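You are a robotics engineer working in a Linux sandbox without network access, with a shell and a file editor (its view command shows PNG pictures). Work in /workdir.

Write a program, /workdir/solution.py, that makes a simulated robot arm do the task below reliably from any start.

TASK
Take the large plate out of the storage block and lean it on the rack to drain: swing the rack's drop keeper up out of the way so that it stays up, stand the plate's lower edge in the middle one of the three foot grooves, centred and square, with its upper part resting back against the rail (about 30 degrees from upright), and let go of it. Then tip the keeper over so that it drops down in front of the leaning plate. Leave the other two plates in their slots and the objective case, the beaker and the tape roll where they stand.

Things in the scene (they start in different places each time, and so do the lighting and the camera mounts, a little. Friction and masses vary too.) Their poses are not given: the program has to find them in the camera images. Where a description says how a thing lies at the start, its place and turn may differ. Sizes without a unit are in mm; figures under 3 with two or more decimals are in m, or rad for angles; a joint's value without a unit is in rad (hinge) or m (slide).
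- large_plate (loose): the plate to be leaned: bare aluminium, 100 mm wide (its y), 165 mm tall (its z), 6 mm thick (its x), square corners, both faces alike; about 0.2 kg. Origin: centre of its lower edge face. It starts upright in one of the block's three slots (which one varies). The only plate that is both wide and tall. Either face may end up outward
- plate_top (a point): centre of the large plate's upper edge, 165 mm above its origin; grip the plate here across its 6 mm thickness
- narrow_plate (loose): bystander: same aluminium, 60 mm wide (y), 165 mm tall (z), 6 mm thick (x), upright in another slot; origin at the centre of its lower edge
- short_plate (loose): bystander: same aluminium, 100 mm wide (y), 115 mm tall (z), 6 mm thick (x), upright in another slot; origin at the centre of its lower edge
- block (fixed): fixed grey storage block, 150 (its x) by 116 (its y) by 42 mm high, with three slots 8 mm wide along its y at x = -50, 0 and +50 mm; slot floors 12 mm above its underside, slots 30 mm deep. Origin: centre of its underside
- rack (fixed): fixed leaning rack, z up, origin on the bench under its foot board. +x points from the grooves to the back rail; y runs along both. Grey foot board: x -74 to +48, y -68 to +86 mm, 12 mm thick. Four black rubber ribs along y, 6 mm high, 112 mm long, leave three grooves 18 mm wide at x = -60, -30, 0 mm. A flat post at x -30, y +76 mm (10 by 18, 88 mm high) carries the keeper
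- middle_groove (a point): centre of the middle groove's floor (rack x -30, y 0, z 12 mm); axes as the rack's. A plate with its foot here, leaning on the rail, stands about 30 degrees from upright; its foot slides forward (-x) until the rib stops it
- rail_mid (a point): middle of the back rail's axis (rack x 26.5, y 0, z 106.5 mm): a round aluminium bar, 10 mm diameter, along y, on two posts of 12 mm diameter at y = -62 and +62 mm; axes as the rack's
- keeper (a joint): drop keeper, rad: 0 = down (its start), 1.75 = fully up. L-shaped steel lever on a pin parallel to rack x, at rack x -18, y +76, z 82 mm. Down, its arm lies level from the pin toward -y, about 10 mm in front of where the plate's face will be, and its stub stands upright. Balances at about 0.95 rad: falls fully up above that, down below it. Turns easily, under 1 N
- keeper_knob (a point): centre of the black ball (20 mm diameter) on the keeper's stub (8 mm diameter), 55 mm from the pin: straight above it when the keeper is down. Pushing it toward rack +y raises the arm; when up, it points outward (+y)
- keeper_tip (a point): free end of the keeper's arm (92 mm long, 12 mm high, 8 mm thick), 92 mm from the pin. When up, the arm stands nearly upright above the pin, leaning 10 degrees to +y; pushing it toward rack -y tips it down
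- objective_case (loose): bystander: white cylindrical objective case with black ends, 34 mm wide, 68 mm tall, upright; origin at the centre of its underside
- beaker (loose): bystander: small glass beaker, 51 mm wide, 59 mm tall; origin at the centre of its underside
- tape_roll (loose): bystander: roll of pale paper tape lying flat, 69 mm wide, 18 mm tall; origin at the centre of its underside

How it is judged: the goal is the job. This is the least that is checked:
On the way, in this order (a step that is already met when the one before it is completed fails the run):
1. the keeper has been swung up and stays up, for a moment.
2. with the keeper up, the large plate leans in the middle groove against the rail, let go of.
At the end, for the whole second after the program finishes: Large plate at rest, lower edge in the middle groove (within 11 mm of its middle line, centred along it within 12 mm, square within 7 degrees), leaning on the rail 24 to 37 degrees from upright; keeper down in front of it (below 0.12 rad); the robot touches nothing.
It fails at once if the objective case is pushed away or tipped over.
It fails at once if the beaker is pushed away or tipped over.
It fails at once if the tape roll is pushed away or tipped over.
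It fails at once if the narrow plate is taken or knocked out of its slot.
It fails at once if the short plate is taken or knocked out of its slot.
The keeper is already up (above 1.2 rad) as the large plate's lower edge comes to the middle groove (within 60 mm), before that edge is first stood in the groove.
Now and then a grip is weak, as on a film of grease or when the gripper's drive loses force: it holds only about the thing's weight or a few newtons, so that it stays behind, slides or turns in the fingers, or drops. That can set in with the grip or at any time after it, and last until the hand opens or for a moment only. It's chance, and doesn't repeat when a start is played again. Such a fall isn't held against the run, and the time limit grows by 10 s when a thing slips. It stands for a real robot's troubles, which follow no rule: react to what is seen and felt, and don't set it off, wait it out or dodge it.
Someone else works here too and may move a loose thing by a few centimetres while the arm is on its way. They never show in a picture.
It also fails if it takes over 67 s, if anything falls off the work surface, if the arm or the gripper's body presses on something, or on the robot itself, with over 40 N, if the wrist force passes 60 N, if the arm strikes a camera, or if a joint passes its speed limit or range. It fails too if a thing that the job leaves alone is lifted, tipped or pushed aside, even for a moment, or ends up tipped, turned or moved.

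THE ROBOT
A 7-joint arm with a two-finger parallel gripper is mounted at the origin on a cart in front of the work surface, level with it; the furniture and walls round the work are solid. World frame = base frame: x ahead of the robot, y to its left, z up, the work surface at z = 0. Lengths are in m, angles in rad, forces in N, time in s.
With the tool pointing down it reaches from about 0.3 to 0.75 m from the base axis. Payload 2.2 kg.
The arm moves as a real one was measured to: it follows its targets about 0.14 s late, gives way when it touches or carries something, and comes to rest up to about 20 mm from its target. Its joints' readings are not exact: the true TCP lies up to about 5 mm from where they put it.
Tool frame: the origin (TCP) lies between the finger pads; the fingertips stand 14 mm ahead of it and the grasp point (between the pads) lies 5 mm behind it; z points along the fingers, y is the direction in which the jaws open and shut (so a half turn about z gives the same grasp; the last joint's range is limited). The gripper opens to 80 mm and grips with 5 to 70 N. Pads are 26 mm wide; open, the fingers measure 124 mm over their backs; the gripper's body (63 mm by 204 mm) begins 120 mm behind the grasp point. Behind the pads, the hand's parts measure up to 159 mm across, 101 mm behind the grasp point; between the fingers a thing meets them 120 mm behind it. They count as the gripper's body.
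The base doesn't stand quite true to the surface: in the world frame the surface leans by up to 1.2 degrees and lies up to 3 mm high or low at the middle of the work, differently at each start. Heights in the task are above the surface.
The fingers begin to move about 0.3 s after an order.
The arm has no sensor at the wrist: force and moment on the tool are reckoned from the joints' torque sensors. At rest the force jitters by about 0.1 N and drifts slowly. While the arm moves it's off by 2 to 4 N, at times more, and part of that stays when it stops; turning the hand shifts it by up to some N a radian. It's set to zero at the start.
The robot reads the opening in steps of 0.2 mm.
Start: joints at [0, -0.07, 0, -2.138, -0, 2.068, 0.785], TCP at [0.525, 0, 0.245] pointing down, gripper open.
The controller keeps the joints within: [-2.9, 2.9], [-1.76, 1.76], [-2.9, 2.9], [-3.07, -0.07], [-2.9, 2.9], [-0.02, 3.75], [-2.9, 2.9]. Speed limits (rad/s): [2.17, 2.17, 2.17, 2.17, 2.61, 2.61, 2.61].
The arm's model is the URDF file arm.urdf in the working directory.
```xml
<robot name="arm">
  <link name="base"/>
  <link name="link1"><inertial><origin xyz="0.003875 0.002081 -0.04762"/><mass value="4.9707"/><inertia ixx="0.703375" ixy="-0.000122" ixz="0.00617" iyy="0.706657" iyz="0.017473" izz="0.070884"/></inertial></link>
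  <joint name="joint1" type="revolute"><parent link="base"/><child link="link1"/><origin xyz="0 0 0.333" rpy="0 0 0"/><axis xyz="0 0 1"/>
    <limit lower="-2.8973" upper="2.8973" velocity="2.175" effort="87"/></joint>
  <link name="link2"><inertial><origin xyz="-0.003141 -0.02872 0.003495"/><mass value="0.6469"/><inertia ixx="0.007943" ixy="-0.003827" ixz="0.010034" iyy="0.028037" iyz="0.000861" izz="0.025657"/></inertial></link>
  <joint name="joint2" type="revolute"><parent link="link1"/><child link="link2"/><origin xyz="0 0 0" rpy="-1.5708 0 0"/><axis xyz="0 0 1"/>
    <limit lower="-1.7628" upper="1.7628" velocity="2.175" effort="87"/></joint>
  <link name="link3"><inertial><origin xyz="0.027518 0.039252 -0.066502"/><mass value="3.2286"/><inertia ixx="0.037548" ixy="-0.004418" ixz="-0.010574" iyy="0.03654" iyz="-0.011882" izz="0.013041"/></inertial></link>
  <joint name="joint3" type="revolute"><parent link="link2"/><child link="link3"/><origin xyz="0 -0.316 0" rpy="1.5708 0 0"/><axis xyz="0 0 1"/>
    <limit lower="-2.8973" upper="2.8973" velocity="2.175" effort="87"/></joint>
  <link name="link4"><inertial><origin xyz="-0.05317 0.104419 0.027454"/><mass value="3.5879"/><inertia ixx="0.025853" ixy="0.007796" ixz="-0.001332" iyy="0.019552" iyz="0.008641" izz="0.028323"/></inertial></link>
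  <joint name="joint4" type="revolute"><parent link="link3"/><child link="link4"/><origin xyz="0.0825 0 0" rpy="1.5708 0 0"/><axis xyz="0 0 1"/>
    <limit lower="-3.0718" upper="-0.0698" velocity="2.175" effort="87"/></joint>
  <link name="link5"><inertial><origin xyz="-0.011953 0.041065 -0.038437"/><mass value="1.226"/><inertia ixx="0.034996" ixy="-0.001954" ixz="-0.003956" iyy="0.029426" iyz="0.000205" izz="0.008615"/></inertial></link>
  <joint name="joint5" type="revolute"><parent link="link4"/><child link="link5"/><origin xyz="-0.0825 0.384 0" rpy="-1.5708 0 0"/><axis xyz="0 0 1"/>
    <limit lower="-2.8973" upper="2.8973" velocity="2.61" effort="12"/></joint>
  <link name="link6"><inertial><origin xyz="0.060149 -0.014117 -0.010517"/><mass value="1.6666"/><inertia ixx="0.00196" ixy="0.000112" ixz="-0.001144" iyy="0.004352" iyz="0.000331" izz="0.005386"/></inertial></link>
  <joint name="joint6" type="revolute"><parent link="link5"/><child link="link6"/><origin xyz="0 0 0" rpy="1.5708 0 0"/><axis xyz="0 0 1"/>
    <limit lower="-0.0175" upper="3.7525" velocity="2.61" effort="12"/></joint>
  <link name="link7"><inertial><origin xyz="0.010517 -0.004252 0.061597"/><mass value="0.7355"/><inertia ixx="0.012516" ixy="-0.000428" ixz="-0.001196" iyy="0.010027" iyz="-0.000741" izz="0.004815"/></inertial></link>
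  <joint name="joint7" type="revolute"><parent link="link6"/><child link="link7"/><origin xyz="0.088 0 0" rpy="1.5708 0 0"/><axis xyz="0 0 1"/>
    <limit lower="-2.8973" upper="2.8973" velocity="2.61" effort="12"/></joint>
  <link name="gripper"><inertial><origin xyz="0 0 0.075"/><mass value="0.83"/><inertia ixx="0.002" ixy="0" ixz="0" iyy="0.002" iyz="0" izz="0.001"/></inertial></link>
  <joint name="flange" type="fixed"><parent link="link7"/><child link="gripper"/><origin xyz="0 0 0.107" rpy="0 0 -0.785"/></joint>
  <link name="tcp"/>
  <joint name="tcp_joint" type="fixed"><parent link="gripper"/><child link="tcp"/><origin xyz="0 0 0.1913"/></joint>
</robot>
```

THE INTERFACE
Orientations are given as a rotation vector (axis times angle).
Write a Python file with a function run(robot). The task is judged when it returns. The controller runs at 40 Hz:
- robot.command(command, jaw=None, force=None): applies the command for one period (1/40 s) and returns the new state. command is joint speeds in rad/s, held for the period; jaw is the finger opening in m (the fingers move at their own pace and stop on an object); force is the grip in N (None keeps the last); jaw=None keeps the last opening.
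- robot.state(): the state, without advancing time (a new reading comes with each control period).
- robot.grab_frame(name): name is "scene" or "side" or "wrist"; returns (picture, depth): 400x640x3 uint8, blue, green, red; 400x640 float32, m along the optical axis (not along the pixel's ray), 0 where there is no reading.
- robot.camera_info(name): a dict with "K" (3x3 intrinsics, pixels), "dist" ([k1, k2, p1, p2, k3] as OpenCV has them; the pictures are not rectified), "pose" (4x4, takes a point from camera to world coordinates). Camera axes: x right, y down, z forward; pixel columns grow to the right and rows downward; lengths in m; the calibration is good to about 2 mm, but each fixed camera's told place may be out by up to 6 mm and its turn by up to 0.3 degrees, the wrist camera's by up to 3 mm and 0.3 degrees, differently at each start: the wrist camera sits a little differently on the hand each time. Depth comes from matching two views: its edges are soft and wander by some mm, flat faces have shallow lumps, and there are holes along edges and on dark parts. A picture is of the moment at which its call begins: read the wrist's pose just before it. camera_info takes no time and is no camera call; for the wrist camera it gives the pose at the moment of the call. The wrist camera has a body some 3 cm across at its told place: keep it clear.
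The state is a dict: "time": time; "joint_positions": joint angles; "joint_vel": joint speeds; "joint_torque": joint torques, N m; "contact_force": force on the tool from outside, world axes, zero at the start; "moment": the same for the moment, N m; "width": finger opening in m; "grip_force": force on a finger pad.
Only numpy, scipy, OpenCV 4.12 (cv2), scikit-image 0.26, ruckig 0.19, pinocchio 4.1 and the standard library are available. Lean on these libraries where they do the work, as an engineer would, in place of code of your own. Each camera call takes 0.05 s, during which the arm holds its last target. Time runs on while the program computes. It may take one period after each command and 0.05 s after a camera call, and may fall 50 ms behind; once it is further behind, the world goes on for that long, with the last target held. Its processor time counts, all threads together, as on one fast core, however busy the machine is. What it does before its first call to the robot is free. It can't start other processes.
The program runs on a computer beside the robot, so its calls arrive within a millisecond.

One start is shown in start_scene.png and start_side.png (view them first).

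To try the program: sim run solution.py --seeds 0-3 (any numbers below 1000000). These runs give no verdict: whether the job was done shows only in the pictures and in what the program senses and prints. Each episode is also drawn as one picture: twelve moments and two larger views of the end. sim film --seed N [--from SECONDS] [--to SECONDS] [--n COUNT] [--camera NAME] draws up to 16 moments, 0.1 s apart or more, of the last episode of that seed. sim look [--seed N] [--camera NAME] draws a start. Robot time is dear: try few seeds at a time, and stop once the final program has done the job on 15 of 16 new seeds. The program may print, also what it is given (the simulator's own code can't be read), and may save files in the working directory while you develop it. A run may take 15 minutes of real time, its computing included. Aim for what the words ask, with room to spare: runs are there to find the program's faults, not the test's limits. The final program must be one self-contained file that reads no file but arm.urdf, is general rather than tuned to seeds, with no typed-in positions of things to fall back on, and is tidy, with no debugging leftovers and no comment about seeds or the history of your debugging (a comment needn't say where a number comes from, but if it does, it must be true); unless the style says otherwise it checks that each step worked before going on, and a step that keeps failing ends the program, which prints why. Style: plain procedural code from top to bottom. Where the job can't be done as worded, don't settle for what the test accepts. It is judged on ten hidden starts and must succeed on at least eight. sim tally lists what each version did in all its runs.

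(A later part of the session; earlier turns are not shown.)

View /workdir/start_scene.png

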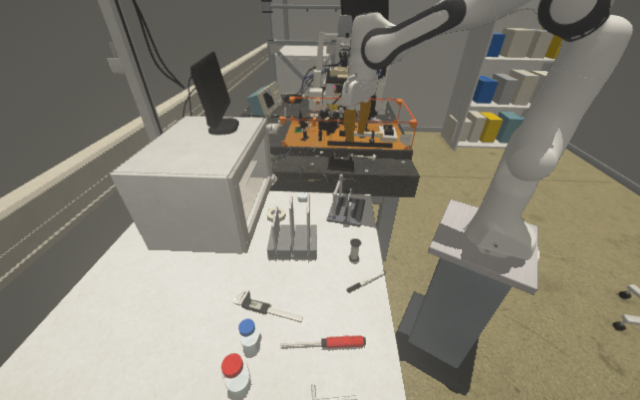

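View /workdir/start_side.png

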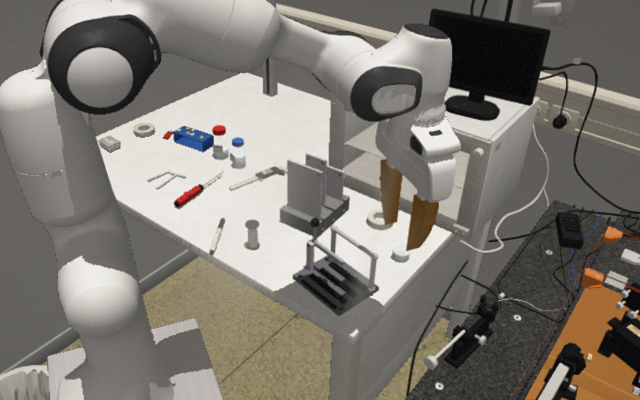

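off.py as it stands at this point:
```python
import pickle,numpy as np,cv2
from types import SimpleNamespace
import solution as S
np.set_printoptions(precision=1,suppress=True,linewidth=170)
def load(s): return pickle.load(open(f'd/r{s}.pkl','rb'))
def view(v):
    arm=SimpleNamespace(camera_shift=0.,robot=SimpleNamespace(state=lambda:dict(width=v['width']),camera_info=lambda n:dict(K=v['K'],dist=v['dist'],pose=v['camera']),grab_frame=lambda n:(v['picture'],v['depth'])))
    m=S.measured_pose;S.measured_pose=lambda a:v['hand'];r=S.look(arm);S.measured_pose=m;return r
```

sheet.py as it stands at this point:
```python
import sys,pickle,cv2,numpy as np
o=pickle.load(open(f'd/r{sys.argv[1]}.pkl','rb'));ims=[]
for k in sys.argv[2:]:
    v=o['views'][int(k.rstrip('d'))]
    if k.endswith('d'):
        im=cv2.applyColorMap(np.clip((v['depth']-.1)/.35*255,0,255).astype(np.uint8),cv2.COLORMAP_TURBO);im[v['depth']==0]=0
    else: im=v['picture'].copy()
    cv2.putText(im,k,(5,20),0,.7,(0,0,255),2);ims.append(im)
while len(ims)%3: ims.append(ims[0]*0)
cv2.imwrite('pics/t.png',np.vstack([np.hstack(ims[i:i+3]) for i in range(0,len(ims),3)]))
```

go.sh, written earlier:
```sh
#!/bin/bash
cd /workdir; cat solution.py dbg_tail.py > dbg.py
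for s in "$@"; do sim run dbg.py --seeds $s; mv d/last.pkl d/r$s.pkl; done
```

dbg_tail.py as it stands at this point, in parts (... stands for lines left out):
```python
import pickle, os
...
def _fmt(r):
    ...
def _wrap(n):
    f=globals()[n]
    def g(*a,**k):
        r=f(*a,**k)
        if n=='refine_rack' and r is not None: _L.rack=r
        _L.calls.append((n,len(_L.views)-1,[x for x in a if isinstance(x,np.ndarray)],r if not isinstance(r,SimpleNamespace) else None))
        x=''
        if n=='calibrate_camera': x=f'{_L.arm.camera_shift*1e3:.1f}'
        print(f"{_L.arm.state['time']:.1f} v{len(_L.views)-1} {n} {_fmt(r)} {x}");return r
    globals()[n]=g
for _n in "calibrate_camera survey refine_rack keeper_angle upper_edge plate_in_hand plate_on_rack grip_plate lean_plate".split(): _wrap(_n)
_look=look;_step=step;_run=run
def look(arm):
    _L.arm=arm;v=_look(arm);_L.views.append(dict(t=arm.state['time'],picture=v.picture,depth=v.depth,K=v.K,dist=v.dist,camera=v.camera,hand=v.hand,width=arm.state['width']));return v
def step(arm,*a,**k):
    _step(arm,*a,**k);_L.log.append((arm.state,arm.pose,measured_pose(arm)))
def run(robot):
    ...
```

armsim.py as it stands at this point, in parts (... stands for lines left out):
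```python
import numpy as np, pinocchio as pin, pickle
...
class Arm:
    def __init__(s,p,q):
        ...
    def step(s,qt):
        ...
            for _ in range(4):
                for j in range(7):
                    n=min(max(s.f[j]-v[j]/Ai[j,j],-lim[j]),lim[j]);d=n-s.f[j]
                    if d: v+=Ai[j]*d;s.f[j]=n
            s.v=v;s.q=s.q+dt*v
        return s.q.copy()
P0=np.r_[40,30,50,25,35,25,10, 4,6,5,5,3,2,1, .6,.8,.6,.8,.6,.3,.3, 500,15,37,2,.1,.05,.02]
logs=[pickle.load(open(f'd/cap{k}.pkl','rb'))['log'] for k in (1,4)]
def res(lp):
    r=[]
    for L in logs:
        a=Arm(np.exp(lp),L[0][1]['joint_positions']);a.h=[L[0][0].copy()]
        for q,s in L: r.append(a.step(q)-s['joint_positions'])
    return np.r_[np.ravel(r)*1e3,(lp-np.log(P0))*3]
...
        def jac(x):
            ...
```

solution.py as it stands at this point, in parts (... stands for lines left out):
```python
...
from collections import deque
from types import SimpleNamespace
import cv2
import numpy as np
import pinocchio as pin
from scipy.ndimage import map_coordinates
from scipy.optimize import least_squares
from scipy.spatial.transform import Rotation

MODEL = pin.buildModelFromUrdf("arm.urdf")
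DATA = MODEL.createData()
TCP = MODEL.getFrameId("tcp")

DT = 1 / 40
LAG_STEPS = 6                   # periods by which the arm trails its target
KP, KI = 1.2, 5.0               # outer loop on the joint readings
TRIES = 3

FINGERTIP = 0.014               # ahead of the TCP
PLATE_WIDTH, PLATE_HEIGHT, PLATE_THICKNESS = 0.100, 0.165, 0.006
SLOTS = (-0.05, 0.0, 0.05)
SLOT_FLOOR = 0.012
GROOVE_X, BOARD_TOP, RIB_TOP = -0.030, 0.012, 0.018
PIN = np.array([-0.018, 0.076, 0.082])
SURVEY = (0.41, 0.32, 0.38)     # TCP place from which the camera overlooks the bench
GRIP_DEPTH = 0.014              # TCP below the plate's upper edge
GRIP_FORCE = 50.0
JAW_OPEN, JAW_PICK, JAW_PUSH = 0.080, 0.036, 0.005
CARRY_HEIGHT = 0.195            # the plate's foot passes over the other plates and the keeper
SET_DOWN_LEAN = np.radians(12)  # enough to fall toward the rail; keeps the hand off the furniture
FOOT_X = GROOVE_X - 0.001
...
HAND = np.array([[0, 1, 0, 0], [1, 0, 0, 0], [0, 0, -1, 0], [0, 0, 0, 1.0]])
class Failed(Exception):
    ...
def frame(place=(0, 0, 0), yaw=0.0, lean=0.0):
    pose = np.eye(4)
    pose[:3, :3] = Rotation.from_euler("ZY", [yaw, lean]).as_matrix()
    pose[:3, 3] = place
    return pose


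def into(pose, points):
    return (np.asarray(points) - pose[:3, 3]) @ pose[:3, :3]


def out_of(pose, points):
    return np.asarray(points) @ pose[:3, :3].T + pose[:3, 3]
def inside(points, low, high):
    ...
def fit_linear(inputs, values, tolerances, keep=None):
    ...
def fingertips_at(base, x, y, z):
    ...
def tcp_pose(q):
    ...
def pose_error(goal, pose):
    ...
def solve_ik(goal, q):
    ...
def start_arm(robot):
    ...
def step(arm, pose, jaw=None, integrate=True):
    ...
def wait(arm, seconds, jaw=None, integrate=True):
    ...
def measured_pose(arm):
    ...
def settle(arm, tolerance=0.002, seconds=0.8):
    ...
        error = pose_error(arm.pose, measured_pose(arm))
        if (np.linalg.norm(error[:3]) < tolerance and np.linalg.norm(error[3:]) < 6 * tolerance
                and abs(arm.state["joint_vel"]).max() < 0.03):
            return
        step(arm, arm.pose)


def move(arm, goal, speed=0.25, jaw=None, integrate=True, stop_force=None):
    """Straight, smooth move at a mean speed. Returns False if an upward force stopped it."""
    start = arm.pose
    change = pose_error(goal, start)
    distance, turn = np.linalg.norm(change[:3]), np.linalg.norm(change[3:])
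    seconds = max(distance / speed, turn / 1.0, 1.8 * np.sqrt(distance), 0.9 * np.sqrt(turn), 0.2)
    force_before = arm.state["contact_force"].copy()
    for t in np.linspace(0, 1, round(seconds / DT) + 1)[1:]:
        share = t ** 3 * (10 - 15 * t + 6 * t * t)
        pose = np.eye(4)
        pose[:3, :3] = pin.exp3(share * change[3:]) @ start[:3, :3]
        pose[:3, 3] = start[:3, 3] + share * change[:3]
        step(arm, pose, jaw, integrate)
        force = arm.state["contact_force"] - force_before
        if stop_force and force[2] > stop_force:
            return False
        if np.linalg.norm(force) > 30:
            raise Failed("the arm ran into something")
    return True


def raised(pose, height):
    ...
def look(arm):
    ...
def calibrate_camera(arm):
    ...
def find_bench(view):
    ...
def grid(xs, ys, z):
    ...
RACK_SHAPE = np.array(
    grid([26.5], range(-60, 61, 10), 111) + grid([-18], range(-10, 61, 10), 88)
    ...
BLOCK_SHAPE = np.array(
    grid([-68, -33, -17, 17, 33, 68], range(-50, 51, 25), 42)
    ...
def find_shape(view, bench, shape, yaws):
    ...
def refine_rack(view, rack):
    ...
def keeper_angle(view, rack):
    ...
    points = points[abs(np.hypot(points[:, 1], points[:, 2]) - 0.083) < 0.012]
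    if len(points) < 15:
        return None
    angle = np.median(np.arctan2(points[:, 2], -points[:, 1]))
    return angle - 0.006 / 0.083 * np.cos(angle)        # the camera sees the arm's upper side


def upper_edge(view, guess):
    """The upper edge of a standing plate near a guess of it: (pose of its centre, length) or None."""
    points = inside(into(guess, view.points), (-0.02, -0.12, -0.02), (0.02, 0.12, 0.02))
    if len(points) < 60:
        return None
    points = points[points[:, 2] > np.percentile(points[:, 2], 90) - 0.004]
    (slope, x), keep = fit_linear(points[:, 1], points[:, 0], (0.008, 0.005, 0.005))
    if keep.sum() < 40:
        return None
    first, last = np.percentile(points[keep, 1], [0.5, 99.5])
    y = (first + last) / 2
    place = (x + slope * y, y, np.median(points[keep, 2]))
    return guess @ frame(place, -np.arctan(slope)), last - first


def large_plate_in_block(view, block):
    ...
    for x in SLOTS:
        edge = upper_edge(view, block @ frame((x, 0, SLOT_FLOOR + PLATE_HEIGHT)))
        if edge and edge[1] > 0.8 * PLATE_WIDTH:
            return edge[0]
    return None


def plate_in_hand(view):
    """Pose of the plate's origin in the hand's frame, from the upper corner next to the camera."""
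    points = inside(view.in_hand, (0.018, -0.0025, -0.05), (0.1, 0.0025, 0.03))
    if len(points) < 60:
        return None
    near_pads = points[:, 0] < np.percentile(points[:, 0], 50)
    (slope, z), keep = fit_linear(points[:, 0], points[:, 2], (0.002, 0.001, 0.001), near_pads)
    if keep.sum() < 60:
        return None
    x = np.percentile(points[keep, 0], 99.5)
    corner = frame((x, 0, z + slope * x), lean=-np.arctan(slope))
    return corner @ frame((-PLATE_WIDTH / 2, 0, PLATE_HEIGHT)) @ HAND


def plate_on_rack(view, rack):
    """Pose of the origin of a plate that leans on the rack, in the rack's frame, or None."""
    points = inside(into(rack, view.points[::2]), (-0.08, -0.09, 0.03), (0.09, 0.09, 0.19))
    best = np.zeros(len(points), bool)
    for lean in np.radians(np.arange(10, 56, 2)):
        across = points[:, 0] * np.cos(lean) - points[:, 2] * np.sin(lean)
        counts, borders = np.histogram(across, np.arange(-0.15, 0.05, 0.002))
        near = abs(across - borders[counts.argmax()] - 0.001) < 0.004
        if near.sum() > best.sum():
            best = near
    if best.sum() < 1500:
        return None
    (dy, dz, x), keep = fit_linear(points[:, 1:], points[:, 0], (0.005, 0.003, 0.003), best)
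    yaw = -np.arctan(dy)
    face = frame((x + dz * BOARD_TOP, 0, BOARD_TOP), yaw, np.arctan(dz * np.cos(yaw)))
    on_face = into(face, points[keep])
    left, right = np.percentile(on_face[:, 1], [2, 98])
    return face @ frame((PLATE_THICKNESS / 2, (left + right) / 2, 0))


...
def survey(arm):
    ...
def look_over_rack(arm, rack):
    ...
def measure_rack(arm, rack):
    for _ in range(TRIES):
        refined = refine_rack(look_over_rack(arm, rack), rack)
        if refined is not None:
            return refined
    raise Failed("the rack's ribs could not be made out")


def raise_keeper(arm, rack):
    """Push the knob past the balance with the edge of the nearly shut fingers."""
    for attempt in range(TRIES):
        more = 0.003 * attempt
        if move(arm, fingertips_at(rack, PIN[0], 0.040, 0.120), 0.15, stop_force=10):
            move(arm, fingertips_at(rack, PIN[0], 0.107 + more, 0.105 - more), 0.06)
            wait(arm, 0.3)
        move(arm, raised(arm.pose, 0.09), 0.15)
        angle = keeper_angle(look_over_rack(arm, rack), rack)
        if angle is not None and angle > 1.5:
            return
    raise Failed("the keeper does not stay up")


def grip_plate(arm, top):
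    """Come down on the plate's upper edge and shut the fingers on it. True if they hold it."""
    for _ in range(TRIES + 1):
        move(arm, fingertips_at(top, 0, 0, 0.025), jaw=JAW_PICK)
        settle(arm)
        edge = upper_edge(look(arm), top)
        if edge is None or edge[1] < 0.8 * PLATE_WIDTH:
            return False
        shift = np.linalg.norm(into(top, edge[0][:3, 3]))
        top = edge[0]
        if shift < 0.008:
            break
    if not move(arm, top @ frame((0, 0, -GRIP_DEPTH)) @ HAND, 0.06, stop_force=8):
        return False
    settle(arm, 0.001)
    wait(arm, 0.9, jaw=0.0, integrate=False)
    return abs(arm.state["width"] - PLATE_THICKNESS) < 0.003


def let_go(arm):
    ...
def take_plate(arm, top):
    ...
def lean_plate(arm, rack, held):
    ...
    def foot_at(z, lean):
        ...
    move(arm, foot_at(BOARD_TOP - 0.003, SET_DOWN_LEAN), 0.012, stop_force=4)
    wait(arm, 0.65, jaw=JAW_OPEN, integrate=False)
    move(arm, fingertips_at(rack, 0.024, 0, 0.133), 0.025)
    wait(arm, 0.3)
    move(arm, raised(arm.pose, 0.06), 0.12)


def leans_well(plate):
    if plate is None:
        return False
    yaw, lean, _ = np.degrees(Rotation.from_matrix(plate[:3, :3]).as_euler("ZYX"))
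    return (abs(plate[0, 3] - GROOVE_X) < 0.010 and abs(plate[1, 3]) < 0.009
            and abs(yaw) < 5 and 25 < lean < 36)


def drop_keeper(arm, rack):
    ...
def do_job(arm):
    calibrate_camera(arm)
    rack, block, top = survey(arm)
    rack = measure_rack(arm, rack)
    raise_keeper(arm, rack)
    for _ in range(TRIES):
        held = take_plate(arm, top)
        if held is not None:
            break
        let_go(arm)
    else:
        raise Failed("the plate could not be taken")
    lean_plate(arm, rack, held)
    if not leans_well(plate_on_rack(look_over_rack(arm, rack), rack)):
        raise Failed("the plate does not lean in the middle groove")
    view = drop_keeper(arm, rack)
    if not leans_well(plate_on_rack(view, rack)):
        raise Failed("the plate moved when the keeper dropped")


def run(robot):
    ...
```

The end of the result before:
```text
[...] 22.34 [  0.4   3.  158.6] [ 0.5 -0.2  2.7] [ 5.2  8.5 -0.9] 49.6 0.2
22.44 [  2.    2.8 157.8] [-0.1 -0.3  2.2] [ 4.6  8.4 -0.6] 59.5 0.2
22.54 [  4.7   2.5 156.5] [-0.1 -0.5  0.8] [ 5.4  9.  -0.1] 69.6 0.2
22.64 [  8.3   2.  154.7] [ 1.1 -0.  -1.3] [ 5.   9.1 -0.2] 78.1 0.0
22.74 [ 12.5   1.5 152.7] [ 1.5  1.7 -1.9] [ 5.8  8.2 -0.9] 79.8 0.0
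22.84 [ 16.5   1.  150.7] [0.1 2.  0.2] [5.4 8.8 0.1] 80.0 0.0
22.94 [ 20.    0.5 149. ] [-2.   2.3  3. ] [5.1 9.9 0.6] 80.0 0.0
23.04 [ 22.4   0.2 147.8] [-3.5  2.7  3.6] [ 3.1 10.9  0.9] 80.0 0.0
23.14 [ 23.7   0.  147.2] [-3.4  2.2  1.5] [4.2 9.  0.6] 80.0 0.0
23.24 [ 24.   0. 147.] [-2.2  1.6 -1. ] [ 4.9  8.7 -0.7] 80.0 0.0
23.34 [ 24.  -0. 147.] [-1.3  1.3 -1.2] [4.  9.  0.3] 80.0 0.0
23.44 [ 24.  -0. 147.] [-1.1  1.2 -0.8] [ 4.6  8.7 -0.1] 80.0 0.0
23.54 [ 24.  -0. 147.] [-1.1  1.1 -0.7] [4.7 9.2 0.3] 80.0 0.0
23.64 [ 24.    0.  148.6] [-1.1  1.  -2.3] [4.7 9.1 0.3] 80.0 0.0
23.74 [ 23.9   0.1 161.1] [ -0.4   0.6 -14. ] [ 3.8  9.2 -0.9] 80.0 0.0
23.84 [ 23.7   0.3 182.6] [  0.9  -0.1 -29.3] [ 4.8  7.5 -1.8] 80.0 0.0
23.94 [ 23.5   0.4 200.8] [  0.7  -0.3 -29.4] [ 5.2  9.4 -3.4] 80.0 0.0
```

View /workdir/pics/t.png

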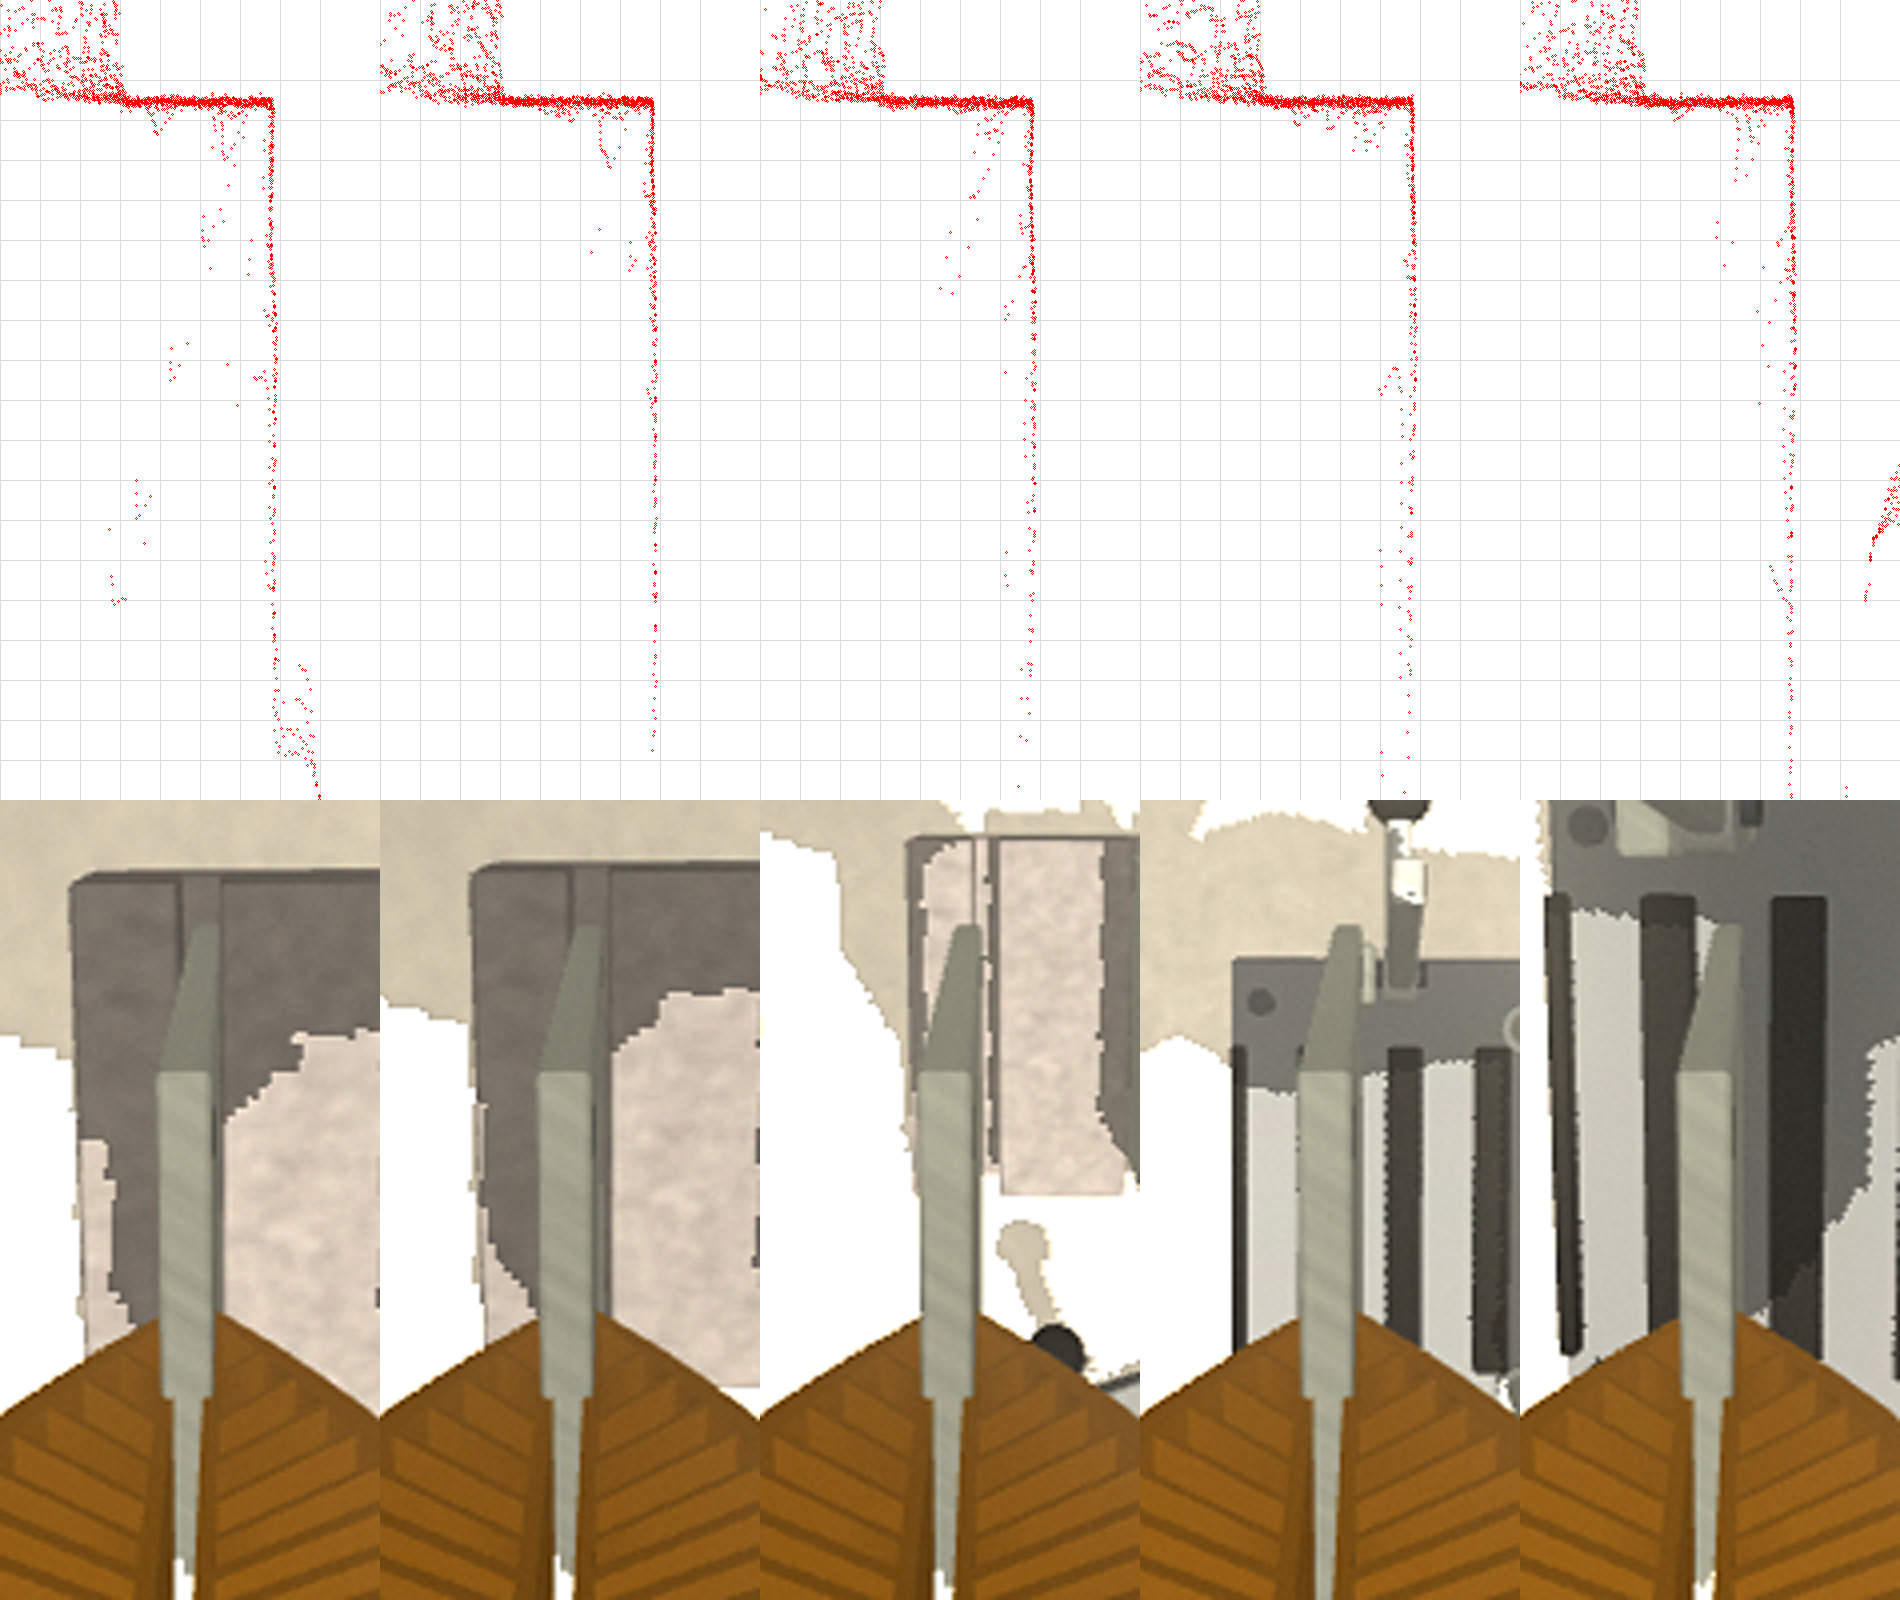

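```bash
cd /workdir; python3 - <<'E'
s=open('solution.py').read()
def rep(a,b):
    global s
    assert s.count(a)==1,a
    s=s.replace(a,b)
def between(a,b,new):
    global s
    i=s.index(a);j=s.index(b,i);s=s[:i]+new+s[j:]
rep("KP, KI = 1.2, 5.0 ","KP, KI = 0.8, 4.0 ")
rep("1.8 * np.sqrt(distance), 0.9 * np.sqrt(turn), 0.2)","2.4 * np.sqrt(distance), 1.2 * np.sqrt(turn), 0.6)")
rep('''def move(arm, goal, speed=0.25, jaw=None, integrate=True, stop_force=None):
    """Straight, smooth move at a mean speed. Returns False if an upward force stopped it."""''',
'''def pinching(arm):
    """Whether something of the plate's thickness is between the pads, which give a little."""
    return 0.002 < arm.state["width"] < PLATE_THICKNESS + 0.003


def move(arm, goal, speed=0.25, jaw=None, stop_force=None, carrying=False):
    """Straight, smooth move. False if an upward force or the loss of the plate cut it short."""''')
rep('''        step(arm, pose, jaw, integrate)
        force = arm.state["contact_force"] - force_before
        if stop_force and force[2] > stop_force:''','''        step(arm, pose, jaw)
        force = arm.state["contact_force"] - force_before
        if (stop_force and force[2] > stop_force) or (carrying and not pinching(arm)):''')
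between("def plate_in_hand","def plate_on_rack",'''def fullest_band(values, width):
    """Centre of the band of that width which holds the most values, and their number."""
    values = np.sort(values)
    counts = np.searchsorted(values, values + width) - np.arange(len(values))
    return values[counts.argmax()] + width / 2, counts.max()


def plate_in_hand(view):
    """Pose of the plate's origin in the hand's frame, from the two edges that face the camera."""
    points = inside(view.in_hand, (0.015, -0.002, -0.05), (0.13, 0.002, 0.11))
    if np.sum(points[:, 2] < 0.04) < 100:
        return None

    def turned(angle):
        return into(frame(lean=angle), points)[:, ::2].T

    def outside(corner):
        across, down = turned(corner[0])
        return np.maximum(across - corner[1], corner[2] - down)

    angle = max(np.radians(np.arange(-40, 41)),
                key=lambda a: sum(fullest_band(v, 0.0015)[1] for v in turned(a)))
    across, down = turned(angle)
    top = fullest_band(down, 0.0015)[0]
    side = np.percentile(across[abs(down - top) < 0.001], 98)
    fit = least_squares(outside, (angle, side, top), loss="cauchy", f_scale=0.0004)
    if np.mean(abs(fit.fun) < 0.001) < 0.4:
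        return None
    angle, side, top = fit.x
    return frame(lean=angle) @ frame((side - PLATE_WIDTH / 2, 0, top + PLATE_HEIGHT)) @ HAND


''')
rep('''        counts, borders = np.histogram(across, np.arange(-0.15, 0.05, 0.002))
        near = abs(across - borders[counts.argmax()] - 0.001) < 0.004
''','''        near = abs(across - fullest_band(across, 0.004)[0]) < 0.004
''')
rep('''    best = np.zeros(len(points), bool)
''','''    if len(points) < 1500:
        return None
    best = np.zeros(len(points), bool)
''')
between("def grip_plate","def leans_well",'''def grip(arm, seconds):
    """Shut the fingers; returns the plate's pose in the hand, or None if it is not held well."""
    wait(arm, seconds, jaw=0.0, integrate=False)
    if not pinching(arm):
        return None
    held = plate_in_hand(look(arm))
    return held if held is not None and abs(held[0, 3]) < 0.012 else None


def lift(arm, held):
    """Raise the gripped plate a little; True if it came along in a firm grip."""
    move(arm, raised(arm.pose, 0.015), 0.025, carrying=True)
    wait(arm, 0.15)
    now = plate_in_hand(look(arm))
    return (now is not None and np.linalg.norm(now[:3, 3] - held[:3, 3]) < 0.004
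            and arm.state["grip_force"] > GRIP_FORCE / 2)


def take_from_block(arm, top):
    """Grip the plate's upper edge and draw it out of its slot. False if it is left there."""
    for _ in range(TRIES + 1):
        move(arm, fingertips_at(top, 0, 0, 0.025), jaw=JAW_PICK)
        settle(arm, 0.003)
        edge = upper_edge(look(arm), top)
        if edge is None or edge[1] < 0.8 * PLATE_WIDTH:
            return False
        shift = np.linalg.norm(into(top, edge[0][:3, 3]))
        top = edge[0]
        if shift < 0.010:
            break
    grasp = top @ frame((0, 0, -GRIP_DEPTH)) @ HAND
    if move(arm, grasp, 0.05, stop_force=8):
        settle(arm, 0.0012)
        held = grip(arm, 0.8)
        if held is not None and lift(arm, held):
            return move(arm, raised(grasp, CARRY_HEIGHT - SLOT_FLOOR), 0.15, carrying=True)
        move(arm, grasp, 0.025, stop_force=5)
        wait(arm, 0.7, jaw=JAW_PICK, integrate=False)
    move(arm, raised(grasp, 0.06), 0.15)
    return False


def straddle(rack, plate):
    """The upright, open hand around the upper edge of a leaning plate, the rear pad just clear."""
    x, y, z = out_of(plate, (0, 0, PLATE_HEIGHT))
    return fingertips_at(rack, x - JAW_OPEN / 2 + 0.016, y, z - 0.022)


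def ease_onto_rail(arm, rack, plate):
    """Open the fingers and move back: the plate sinks on the rear pad until the rail takes it."""
    wait(arm, 0.65, jaw=JAW_OPEN, integrate=False)
    move(arm, straddle(rack, plate), 0.025)
    wait(arm, 0.3)
    move(arm, raised(arm.pose, 0.06), 0.12)


def take_from_rack(arm, rack, plate):
    """Tip a badly placed plate off the rail with the rear pad, grip it and lift it off the ribs."""
    move(arm, raised(straddle(rack, plate), 0.06), jaw=JAW_OPEN)
    wait(arm, 0.5)
    if move(arm, straddle(rack, plate), 0.06, stop_force=8):
        yaw = np.arctan2(plate[1, 0], plate[0, 0])
        grasp = rack @ frame(plate[:3, 3], yaw, SET_DOWN_LEAN) \\
            @ frame((0, 0, PLATE_HEIGHT - GRIP_DEPTH)) @ HAND
        move(arm, grasp, 0.04)
        held = grip(arm, 1.3)
        if held is not None and lift(arm, held):
            return True
        move(arm, grasp, 0.025, stop_force=5)
        ease_onto_rail(arm, rack, plate)
    return False


def set_down(arm, rack, heights):
    """Bring the plate's foot through (height, lean) stations into the middle groove.

    The plate may slide or turn in the fingers, so it is measured anew at each station.
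    False if it is lost on the way.
    """
    def foot_at(z, lean=SET_DOWN_LEAN):
        return rack @ frame((FOOT_X, 0, z), lean=lean) @ np.linalg.inv(held)

    held = plate_in_hand(look(arm))
    for z, lean in heights:
        if held is None:
            return False
        move(arm, foot_at(z, lean), 0.17, stop_force=10, carrying=True)
        settle(arm, 0.004, 0.4)
        view = look(arm)
        held = plate_in_hand(view)
    if held is None:
        return False
    refined = refine_rack(view, rack)
    rack = rack if refined is None else refined
    if move(arm, foot_at(RIB_TOP + 0.005), 0.04, stop_force=6, carrying=True):
        settle(arm, 0.0012)
        move(arm, foot_at(BOARD_TOP - 0.003), 0.014, stop_force=4, carrying=True)
    return pinching(arm)


def lean_plate(arm, rack, block, top):
    """Take the plate from where it is and lean it, until it is seen to lean well."""
    over_ribs = (RIB_TOP + 0.025, SET_DOWN_LEAN)
    plate = None
    for _ in range(TRIES + 1):
        if plate is None:
            taken = take_from_block(arm, top)
            stations = [(CARRY_HEIGHT, 0), over_ribs]
        else:
            taken = take_from_rack(arm, rack, plate)
            stations = [over_ribs]
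        if taken and set_down(arm, rack, stations):
            ease_onto_rail(arm, rack, LEANING)
        elif plate is None and not taken:
            top = plate_over_block(arm, block)
            if top is not None:
                continue
        view = look_over_rack(arm, rack)
        plate = plate_on_rack(view, rack)
        if not keeper_is_up(view, rack):
            raise_keeper(arm, rack)
            plate = plate_on_rack(look_over_rack(arm, rack), rack)
        if leans_well(plate):
            return
        if plate is None:
            top = plate_over_block(arm, block)
            if top is None:
                raise Failed("the plate has fallen where it cannot be gripped")
    raise Failed("the plate could not be leaned in the middle groove")


def plate_over_block(arm, block):
    move(arm, fingertips_at(block, 0, -0.02, 0.25), jaw=JAW_PICK)
    settle(arm, 0.005)
    return large_plate_in_block(look(arm), block)


''')
rep('''        angle = keeper_angle(look_over_rack(arm, rack), rack)
        if angle is not None and angle > 1.5:
            return
''','''        if keeper_is_up(look_over_rack(arm, rack), rack):
            return
''')
rep('''def upper_edge''','''def keeper_is_up(view, rack):
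    angle = keeper_angle(view, rack)
    return angle is not None and angle > 1.5


def upper_edge''')
between("    for _ in range(TRIES):\n        held = take_plate","    view = drop_keeper","    lean_plate(arm, rack, block, top)\n")
rep('''def into(pose''','''LEANING = frame((GROOVE_X - 0.006, 0, BOARD_TOP), lean=np.radians(31))


def into(pose''')
open('solution.py','w').write(s)
E
sed -i 's/grip_plate lean_plate/take_from_block take_from_rack set_down lift/' dbg_tail.py
python3 - <<'E'
from off import *
import time
o=load(1)
for k in range(4,11):
    v=view(o['views'][k]);t=time.time();h=S.plate_in_hand(v)
    print(k,time.time()-t,None if h is None else (h[:3,3]*1e3,np.degrees(h[0,2])))
print(S.plate_on_rack(v,o['rack'])*1e3)
E
./go.sh 5 9 11
```

```text
4 0.016042232513427734 (array([ -1.5,   0. , 203. ]), np.float64(-0.8200338665600095))
5 0.013993978500366211 (array([ -1.1,   0. , 150.7]), np.float64(-0.36500707453701714))
6 0.014611005783081055 (array([ -0.6,   0. , 150.7]), np.float64(-0.4692407846998582))
7 0.013229846954345703 (array([ -1.2,   0. , 150.7]), np.float64(-0.34639535121224196))
8 0.013747215270996094 (array([ -1.7,   0. , 150.6]), np.float64(-0.026864497539574386))
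9 0.016894817352294922 (array([ -1.7,   0. , 150.6]), np.float64(-0.07841465874528965))
10 0.004445552825927734 None
[[ 862.9    1.8  505.3  -38.8]
 [  -1.6 1000.    -0.9    7.8]
 [-505.3    0.   863.    10.5]
 [   0.     0.     0.  1000. ]]
seed 5: ran (32.75 s, 0.1 s of it while the program computed)
  peaks (forces smoothed over 0.04 s; joint_speed as a share of its limit): {'wrist_N': 4.65, 'joint_speed': 0.8}
  printed:
    0.0 v0 calibrate_camera None -1.0
    2.5 v1 upper_edge [465.3 424.8 176.7][-11.1  -0.1   1.2] 0.094 
    2.5 v1 survey [514.4 230.7  -2.4][-0.  -0.3  1.1] [517.4 419.7   1.3][-9.  -0.1  1.2] [465.3 424.8 176.7][-11.1  -0.1   1.2] 
    5.1 v2 refine_rack [511.5 231.5  -2.5][-0.7 -0.3  1.1] 
    9.8 v3 keeper_angle 1.733 
    11.8 v4 upper_edge [462.9 427.8 177.8][-10.7  -0.1   1.2] 0.098 
    14.4 v5 plate_in_hand [ -0.7   0.  150. ][  90.     0.  -179.9] 
    15.2 v6 plate_in_hand [ -1.1   0.  149.8][ 90.    0.  179.9] 
    15.2 v6 lift True 
    16.4 v6 take_from_block True 
    16.4 v7 plate_in_hand [  0.    0.  150.1][  90.     0.  -179.6] 
    18.2 v8 plate_in_hand [ -0.6   0.  149.9][  90.     0.  -179.9] 
    19.8 v9 plate_in_hand [ -0.7   0.  150. ][  90.     0.  -179.9] 
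    19.8 v9 refine_rack [511.4 231.   -2.5][-0.7 -0.3  1.1] 
    22.0 v9 set_down True 
    26.0 v10 plate_on_rack [-38.2   2.7  10.5][-0.2 30.1 -0. ] 
    26.0 v10 keeper_angle 1.743 
    31.4 v11 keeper_angle -0.015 
    31.4 v11 plate_on_rack [-38.6   2.6  10.5][-0.1 30.3  0. ] 
    Done: the plate leans in the middle groove and the keeper is down.
seed 5 drawn, picture: /workdir/pics/film_16_5.png
1 run
seed 9: ran (32.79 s, 0.17 s of it while the program computed)
  peaks (forces smoothed over 0.04 s; joint_speed as a share of its limit): {'wrist_N': 4.46, 'joint_speed': 0.81}
  printed:
    0.0 v0 calibrate_camera None -1.6
    2.5 v1 upper_edge None 
    2.5 v1 upper_edge [439.4 418.8 174.1][28.1  0.4 -0.1] 0.054 
    2.5 v1 upper_edge [484.5 439.  176.1][26.9  0.4 -0.1] 0.095 
    2.5 v1 survey [539.8 223.1   1.2][21.   0.4 -0.2] [437.8 415.1   0.7][30.   0.4 -0.1] [484.5 439.  176.1][26.9  0.4 -0.1] 
    5.5 v2 refine_rack [536.4 225.1   0.8][20.6  0.4 -0.2] 
    10.1 v3 keeper_angle 1.732 
    12.3 v4 upper_edge [483.3 441.1 176.8][27.5  0.4 -0.1] 0.097 
    14.9 v5 plate_in_hand [ -0.2   0.  149.9][  90.     0.  -179.8] 
    15.7 v6 plate_in_hand [  0.6   0.  150.2][  90.     0.  -179.4] 
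    15.7 v6 lift True 
    16.9 v6 take_from_block True 
    16.9 v7 plate_in_hand [ -0.2   0.  149.9][  90.     0.  -179.7] 
    18.8 v8 plate_in_hand [ -1.2   0.  149.6][ 90.    0.  179.9] 
    20.4 v9 plate_in_hand [ -0.   0. 150.][  90.     0.  -179.7] 
    20.4 v9 refine_rack [536.7 225.1   0.7][20.5  0.4 -0.2] 
    22.7 v9 set_down True 
    26.6 v10 plate_on_rack [-38.4   0.5  10.5][ 0.4 30.5  0. ] 
    26.6 v10 keeper_angle 1.737 
    31.4 v11 keeper_angle -0.015 
    31.4 v11 plate_on_rack [-38.2   0.5  10.5][ 0.3 30.4  0. ] 
    Done: the plate leans in the middle groove and the keeper is down.
seed 9 drawn, picture: /workdir/pics/film_17_9.png
1 run
seed 11: ran (12.57 s, 0.12 s of it while the program computed)
  peaks (forces smoothed over 0.04 s; joint_speed as a share of its limit): {'wrist_N': 32.73, 'joint_speed': 0.8}
  printed:
    0.0 v0 calibrate_camera None -1.2
    2.5 v1 upper_edge None 
    2.5 v1 upper_edge [493.9 422.8 171.9][-18.2  -0.8  -0.2] 0.057 
    2.5 v1 upper_edge [539.9 409.9 172.8][-18.4  -0.8  -0.2] 0.095 
    2.5 v1 survey [520.7 222.8  -1.3][-12.   -0.8  -0.3] [493.7 429.8  -3.2][-18.   -0.8  -0.2] [539.9 409.9 172.8][-18.4  -0.8  -0.2] 
    5.0 v2 refine_rack [520.9 219.5  -1.5][-11.7  -0.8  -0.3] 
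    9.5 v3 keeper_angle 1.278 
    Stopped: the arm ran into something.
seed 11 drawn, picture: /workdir/pics/film_18_11.png
1 run
```

```bash
cd /workdir; python3 sheet.py 11 1 2 3; python3 - <<'E'
from off import *
o=load(11);R=o['rack']
for s,g,m in o['log'][::4]:
    if 5<s['time']: print(round(s['time'],2),S.into(R,g[:3,3])*1e3,(m-g)[:3,3]@R[:3,:3]*1e3,s['contact_force']@R[:3,:3],round(s['width']*1e3,1))
E
sim film --seed 11 --from 6 --to 12.5 --n 16 --camera side
```

View /workdir/pics/t.png

```text
5.09 [-30.9  -6.2 223.5] [ 1.  -0.6  0.1] [2.4 1.8 0.4] 5.0
5.19 [-30.   -2.9 217. ] [-0.2 -3.6  6.6] [2.9 1.5 0.6] 5.0
5.29 [-27.8   4.7 202.3] [-3.2 -9.9 20.9] [2.7 1.3 0.9] 5.0
5.39 [-24.9  15.3 181.8] [ -5.7 -15.5  35.1] [1.8 0.9 3.8] 5.0
5.49 [-21.8  26.2 160.6] [ -6.5 -16.9  37.3] [1.2 0.2 2.9] 5.0
5.59 [-19.5  34.8 144.1] [ -7.1 -14.7  23.1] [1.4 0.5 0.4] 5.0
5.69 [-18.2  39.2 135.6] [-6.3 -9.3  1.3] [ 2.6  1.5 -2.1] 5.0
5.79 [-18.  40. 134.] [ -2.2  -1.1 -14.1] [ 1.7  2.1 -1.8] 5.0
5.89 [-18.   40.4 133.9] [  3.    4.6 -14.2] [2.1 0.6 0.2] 5.0
5.99 [-18.   42.7 133.4] [ 6.6  5.1 -5.5] [2.4 2.4 1.1] 5.0
6.09 [-18.   47.7 132.3] [ 5.8 -0.6  2.7] [1.4 1.  1.1] 5.0
6.19 [-18.   55.5 130.5] [ 4.1 -7.3  6.4] [2.2 2.  1.1] 5.0
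6.29 [-18.   65.4 128.3] [ -0.2 -13.3   6.7] [1.2 0.5 1.6] 5.0
6.39 [-18.   76.2 125.9] [ -5.4 -17.2   5.5] [ 2.3 -0.5  1.2] 5.0
6.49 [-18.   86.7 123.5] [ -6.4 -16.1   5. ] [1.  0.3 0.9] 5.0
6.59 [-18.   95.7 121.5] [ -4.4 -11.7   3.7] [2.  1.6 1.3] 5.0
6.69 [-18.  102.2 120.1] [-1.3 -6.3  1. ] [ 2.6  0.5 -0.4] 5.0
6.79 [-18.  105.8 119.3] [ 0.  -1.7 -2. ] [ 1.9  1.1 -0.1] 5.0
6.89 [-18.  106.9 119. ] [ 0.7  2.1 -3.4] [ 2.9  1.9 -0. ] 5.0
6.99 [-18. 107. 119.] [ 0.7  2.7 -3. ] [2.5 1.7 0.3] 5.0
7.09 [-18. 107. 119.] [ 1.   3.  -2.6] [2.2 1.8 0.9] 5.0
7.19 [-18. 107. 119.] [ 1.   3.  -2.6] [1.4 2.1 0.8] 5.0
7.29 [-18.  107.  119.3] [ 1.   3.  -2.9] [1.6 1.7 0.9] 5.0
7.39 [-17.9 107.  124.7] [ 1.1  2.9 -8. ] [1.7 2.2 1. ] 5.0
7.49 [-17.7 106.9 139.4] [  1.3   2.5 -19.8] [ 2.5  1.  -0.2] 5.0
7.59 [-17.4 106.8 161.1] [  1.1   1.6 -31.1] [ 3.   1.  -2.2] 5.0
7.69 [-17.1 106.7 183.6] [  1.4   1.  -32.2] [ 2.4  1.5 -2.1] 5.0
7.79 [-16.9 106.6 200.5] [  1.4   0.5 -19.6] [ 3.5  1.1 -0.8] 5.0
7.89 [-16.8 106.5 208.1] [ 0.3 -0.6 -0.2] [1.1 1.6 3.2] 5.0
7.99 [-16.8 106.5 209. ] [-1.  -2.  12.7] [1.8 0.  2.6] 5.0
8.09 [-17.1 103.4 209.4] [-1.1  0.3 11.2] [3.5 2.  1.7] 5.0
8.19 [-18.5  91.5 210.9] [ 0.1 10.   2.6] [2.6 2.7 0.6] 5.0
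8.29 [-20.8  70.8 213.6] [ 3.3 24.6 -5.8] [ 3.2  1.8 -0. ] 5.0
8.39 [-23.8  45.  216.9] [  9.1  37.2 -10.8] [ 1.9  3.7 -0.4] 5.0
8.49 [-26.6  19.9 220.1] [ 12.7  36.9 -10.2] [ 3.8  4.1 -0.7] 5.0
8.59 [-28.7   1.2 222.6] [11.  22.6 -4.4] [2.7 2.1 0.5] 5.0
8.69 [-29.8  -8.3 223.8] [4.1 3.5 2.5] [ 2.3 -0.   0.6] 5.0
8.79 [-30. -10. 224.] [-4.  -8.9  7. ] [ 1.8 -0.1  2. ] 5.0
8.89 [-30. -10. 224.] [-8.2 -9.9  6.5] [1.9 1.  1.4] 5.0
8.99 [-30. -10. 224.] [-8.4 -6.9  2.5] [1.5 0.2 1.4] 5.0
9.09 [-30. -10. 224.] [-6.9 -4.6 -2. ] [1.6 1.2 0.9] 5.0
9.19 [-30. -10. 224.] [-3.7 -2.2 -3.3] [2.2 0.7 0.8] 5.0
9.29 [-30. -10. 224.] [-0.6 -0.1 -2. ] [3.  1.8 0.2] 5.0
9.39 [-30. -10. 224.] [ 0.7  0.6 -0.5] [1.6 2.3 1.6] 5.0
9.49 [-30. -10. 224.] [ 0.6  0.4 -0.4] [1.3 1.8 0.7] 5.0
9.64 [-30.   -9.9 223.8] [-0.3 -0.3 -0.5] [2.1 1.9 0.9] 5.0
9.74 [-29.4  -7.3 219.2] [-1.  -2.7  4.1] [1.9 2.3 1.7] 5.0
9.84 [-27.7  -0.3 206.5] [-3.5 -9.  15.6] [1.4 1.8 2. ] 5.0
9.94 [-25.1  10.5 187.1] [ -6.7 -16.1  28.3] [ 0.9 -0.2  2.8] 5.0
10.04 [-22.2  22.4 165.6] [ -6.7 -18.3  33.3] [2.  1.5 3.1] 5.0
10.14 [-19.8  32.5 147.5] [ -6.1 -15.7  25. ] [2.1 0.8 2.3] 5.0
10.24 [-18.4  38.4 136.9] [-4.6 -8.9  7. ] [1.9 2.9 1.3] 5.0
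10.34 [-18.  40. 134.] [ -1.6  -0.1 -10.4] [ 2.1  3.6 -1.7] 5.0
10.44 [-18.   40.2 134. ] [  1.8   5.6 -15.7] [ 2.2  2.2 -1.6] 5.0
10.54 [-18.   41.7 133.6] [ 5.2  6.6 -9.1] [ 3.4  1.2 -1.6] 5.0
10.64 [-18.   45.8 132.5] [6.4 3.2 0.3] [2.1 1.  0.9] 5.0
10.74 [-18.   52.6 130.8] [ 5.  -3.5  6. ] [3.4 0.4 0.9] 5.0
10.84 [-18.   61.7 128.4] [  1.2 -10.    6.8] [2.7 0.5 0.5] 5.0
10.94 [-18.   72.3 125.7] [ -4.5 -15.1   6.1] [ 2.6 -0.3  1.3] 5.0
11.04 [-18.   83.1 122.9] [ -7.8 -16.2   5.3] [ 1.9 -1.6  2.8] 5.0
11.14 [-18.   93.1 120.4] [ -6.4 -25.    5.9] [ -2.3 -12.6   7.6] 5.0
11.24 [-18.  101.1 118.3] [ -4.9 -32.4   6.4] [ -3.2 -20.7  13.2] 4.9
picture: /workdir/pics/part_0_11.png
```

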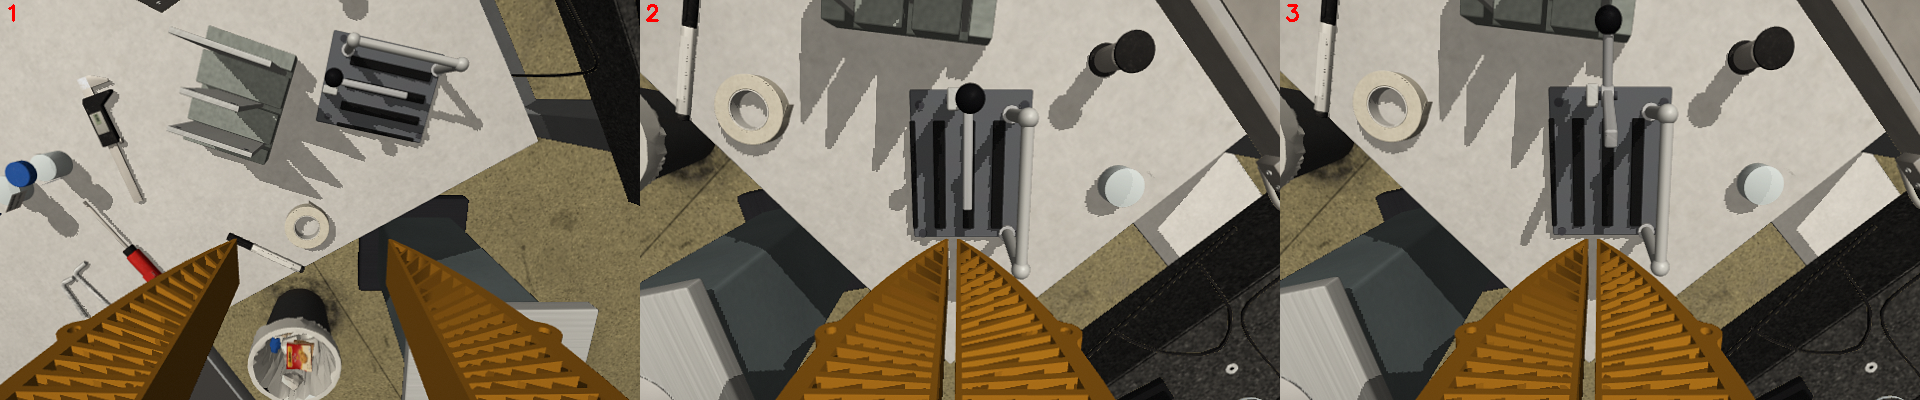

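View /workdir/pics/part_0_11.png

```bash
cd /workdir; python3 - <<'E'
from off import *
for sd in (5,9):
  o=load(sd);L=o['log'];states=iter([l[0] for l in L])
  rob=SimpleNamespace(state=lambda:L[0][0],command=lambda *a,**k:next(states))
  arm=S.start_arm(rob);out=[];t=L[0][0]['time']-.025
  for s,g,m in L:
    if s['time']>13.3:break
    for _ in range(round((s['time']-t)/.025)-1): out.append((arm.target.copy(),arm.state))
    t=s['time'];S.step(arm,g);out.append((arm.target.copy(),s))
  pickle.dump(dict(log=out),open(f'd/capL{sd}.pkl','wb'))
E
sed -i "s/for k in (1,4)\]/for k in (1,4,'L5')]/" armsim.py; OMP_NUM_THREADS=1 python3 armsim.py
```

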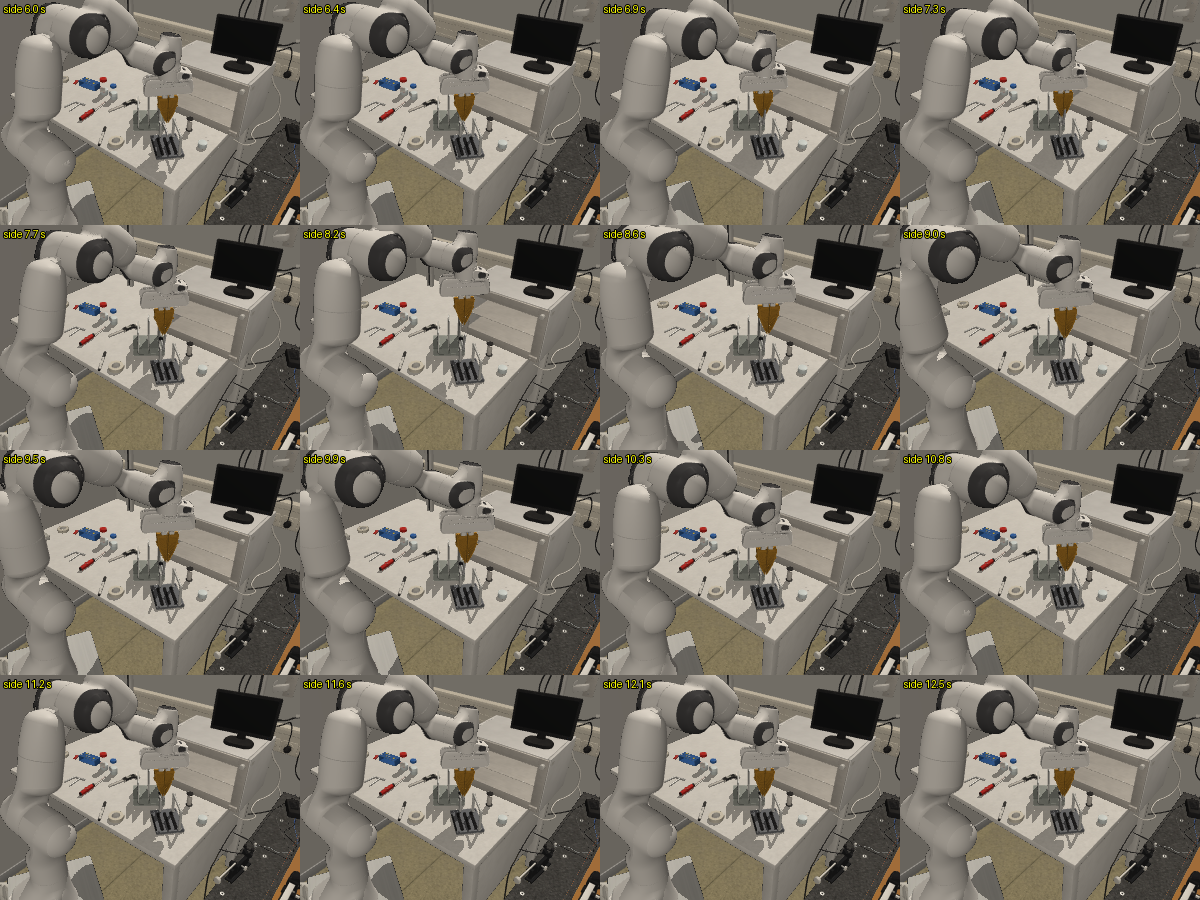

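```text
9.402259641923155
3.807199814730289 [ 30.509  30.663  48.159  15.401  29.031  19.342   8.455   4.059   5.768   5.337   3.751   2.78    1.804   0.865   0.798   1.244   0.688   0.626   0.945
   0.415   0.37  353.343  13.677  33.916   1.765   0.115   0.039   0.024]
[1.296 3.048 0.876 1.854 0.444 1.592 1.917]
```

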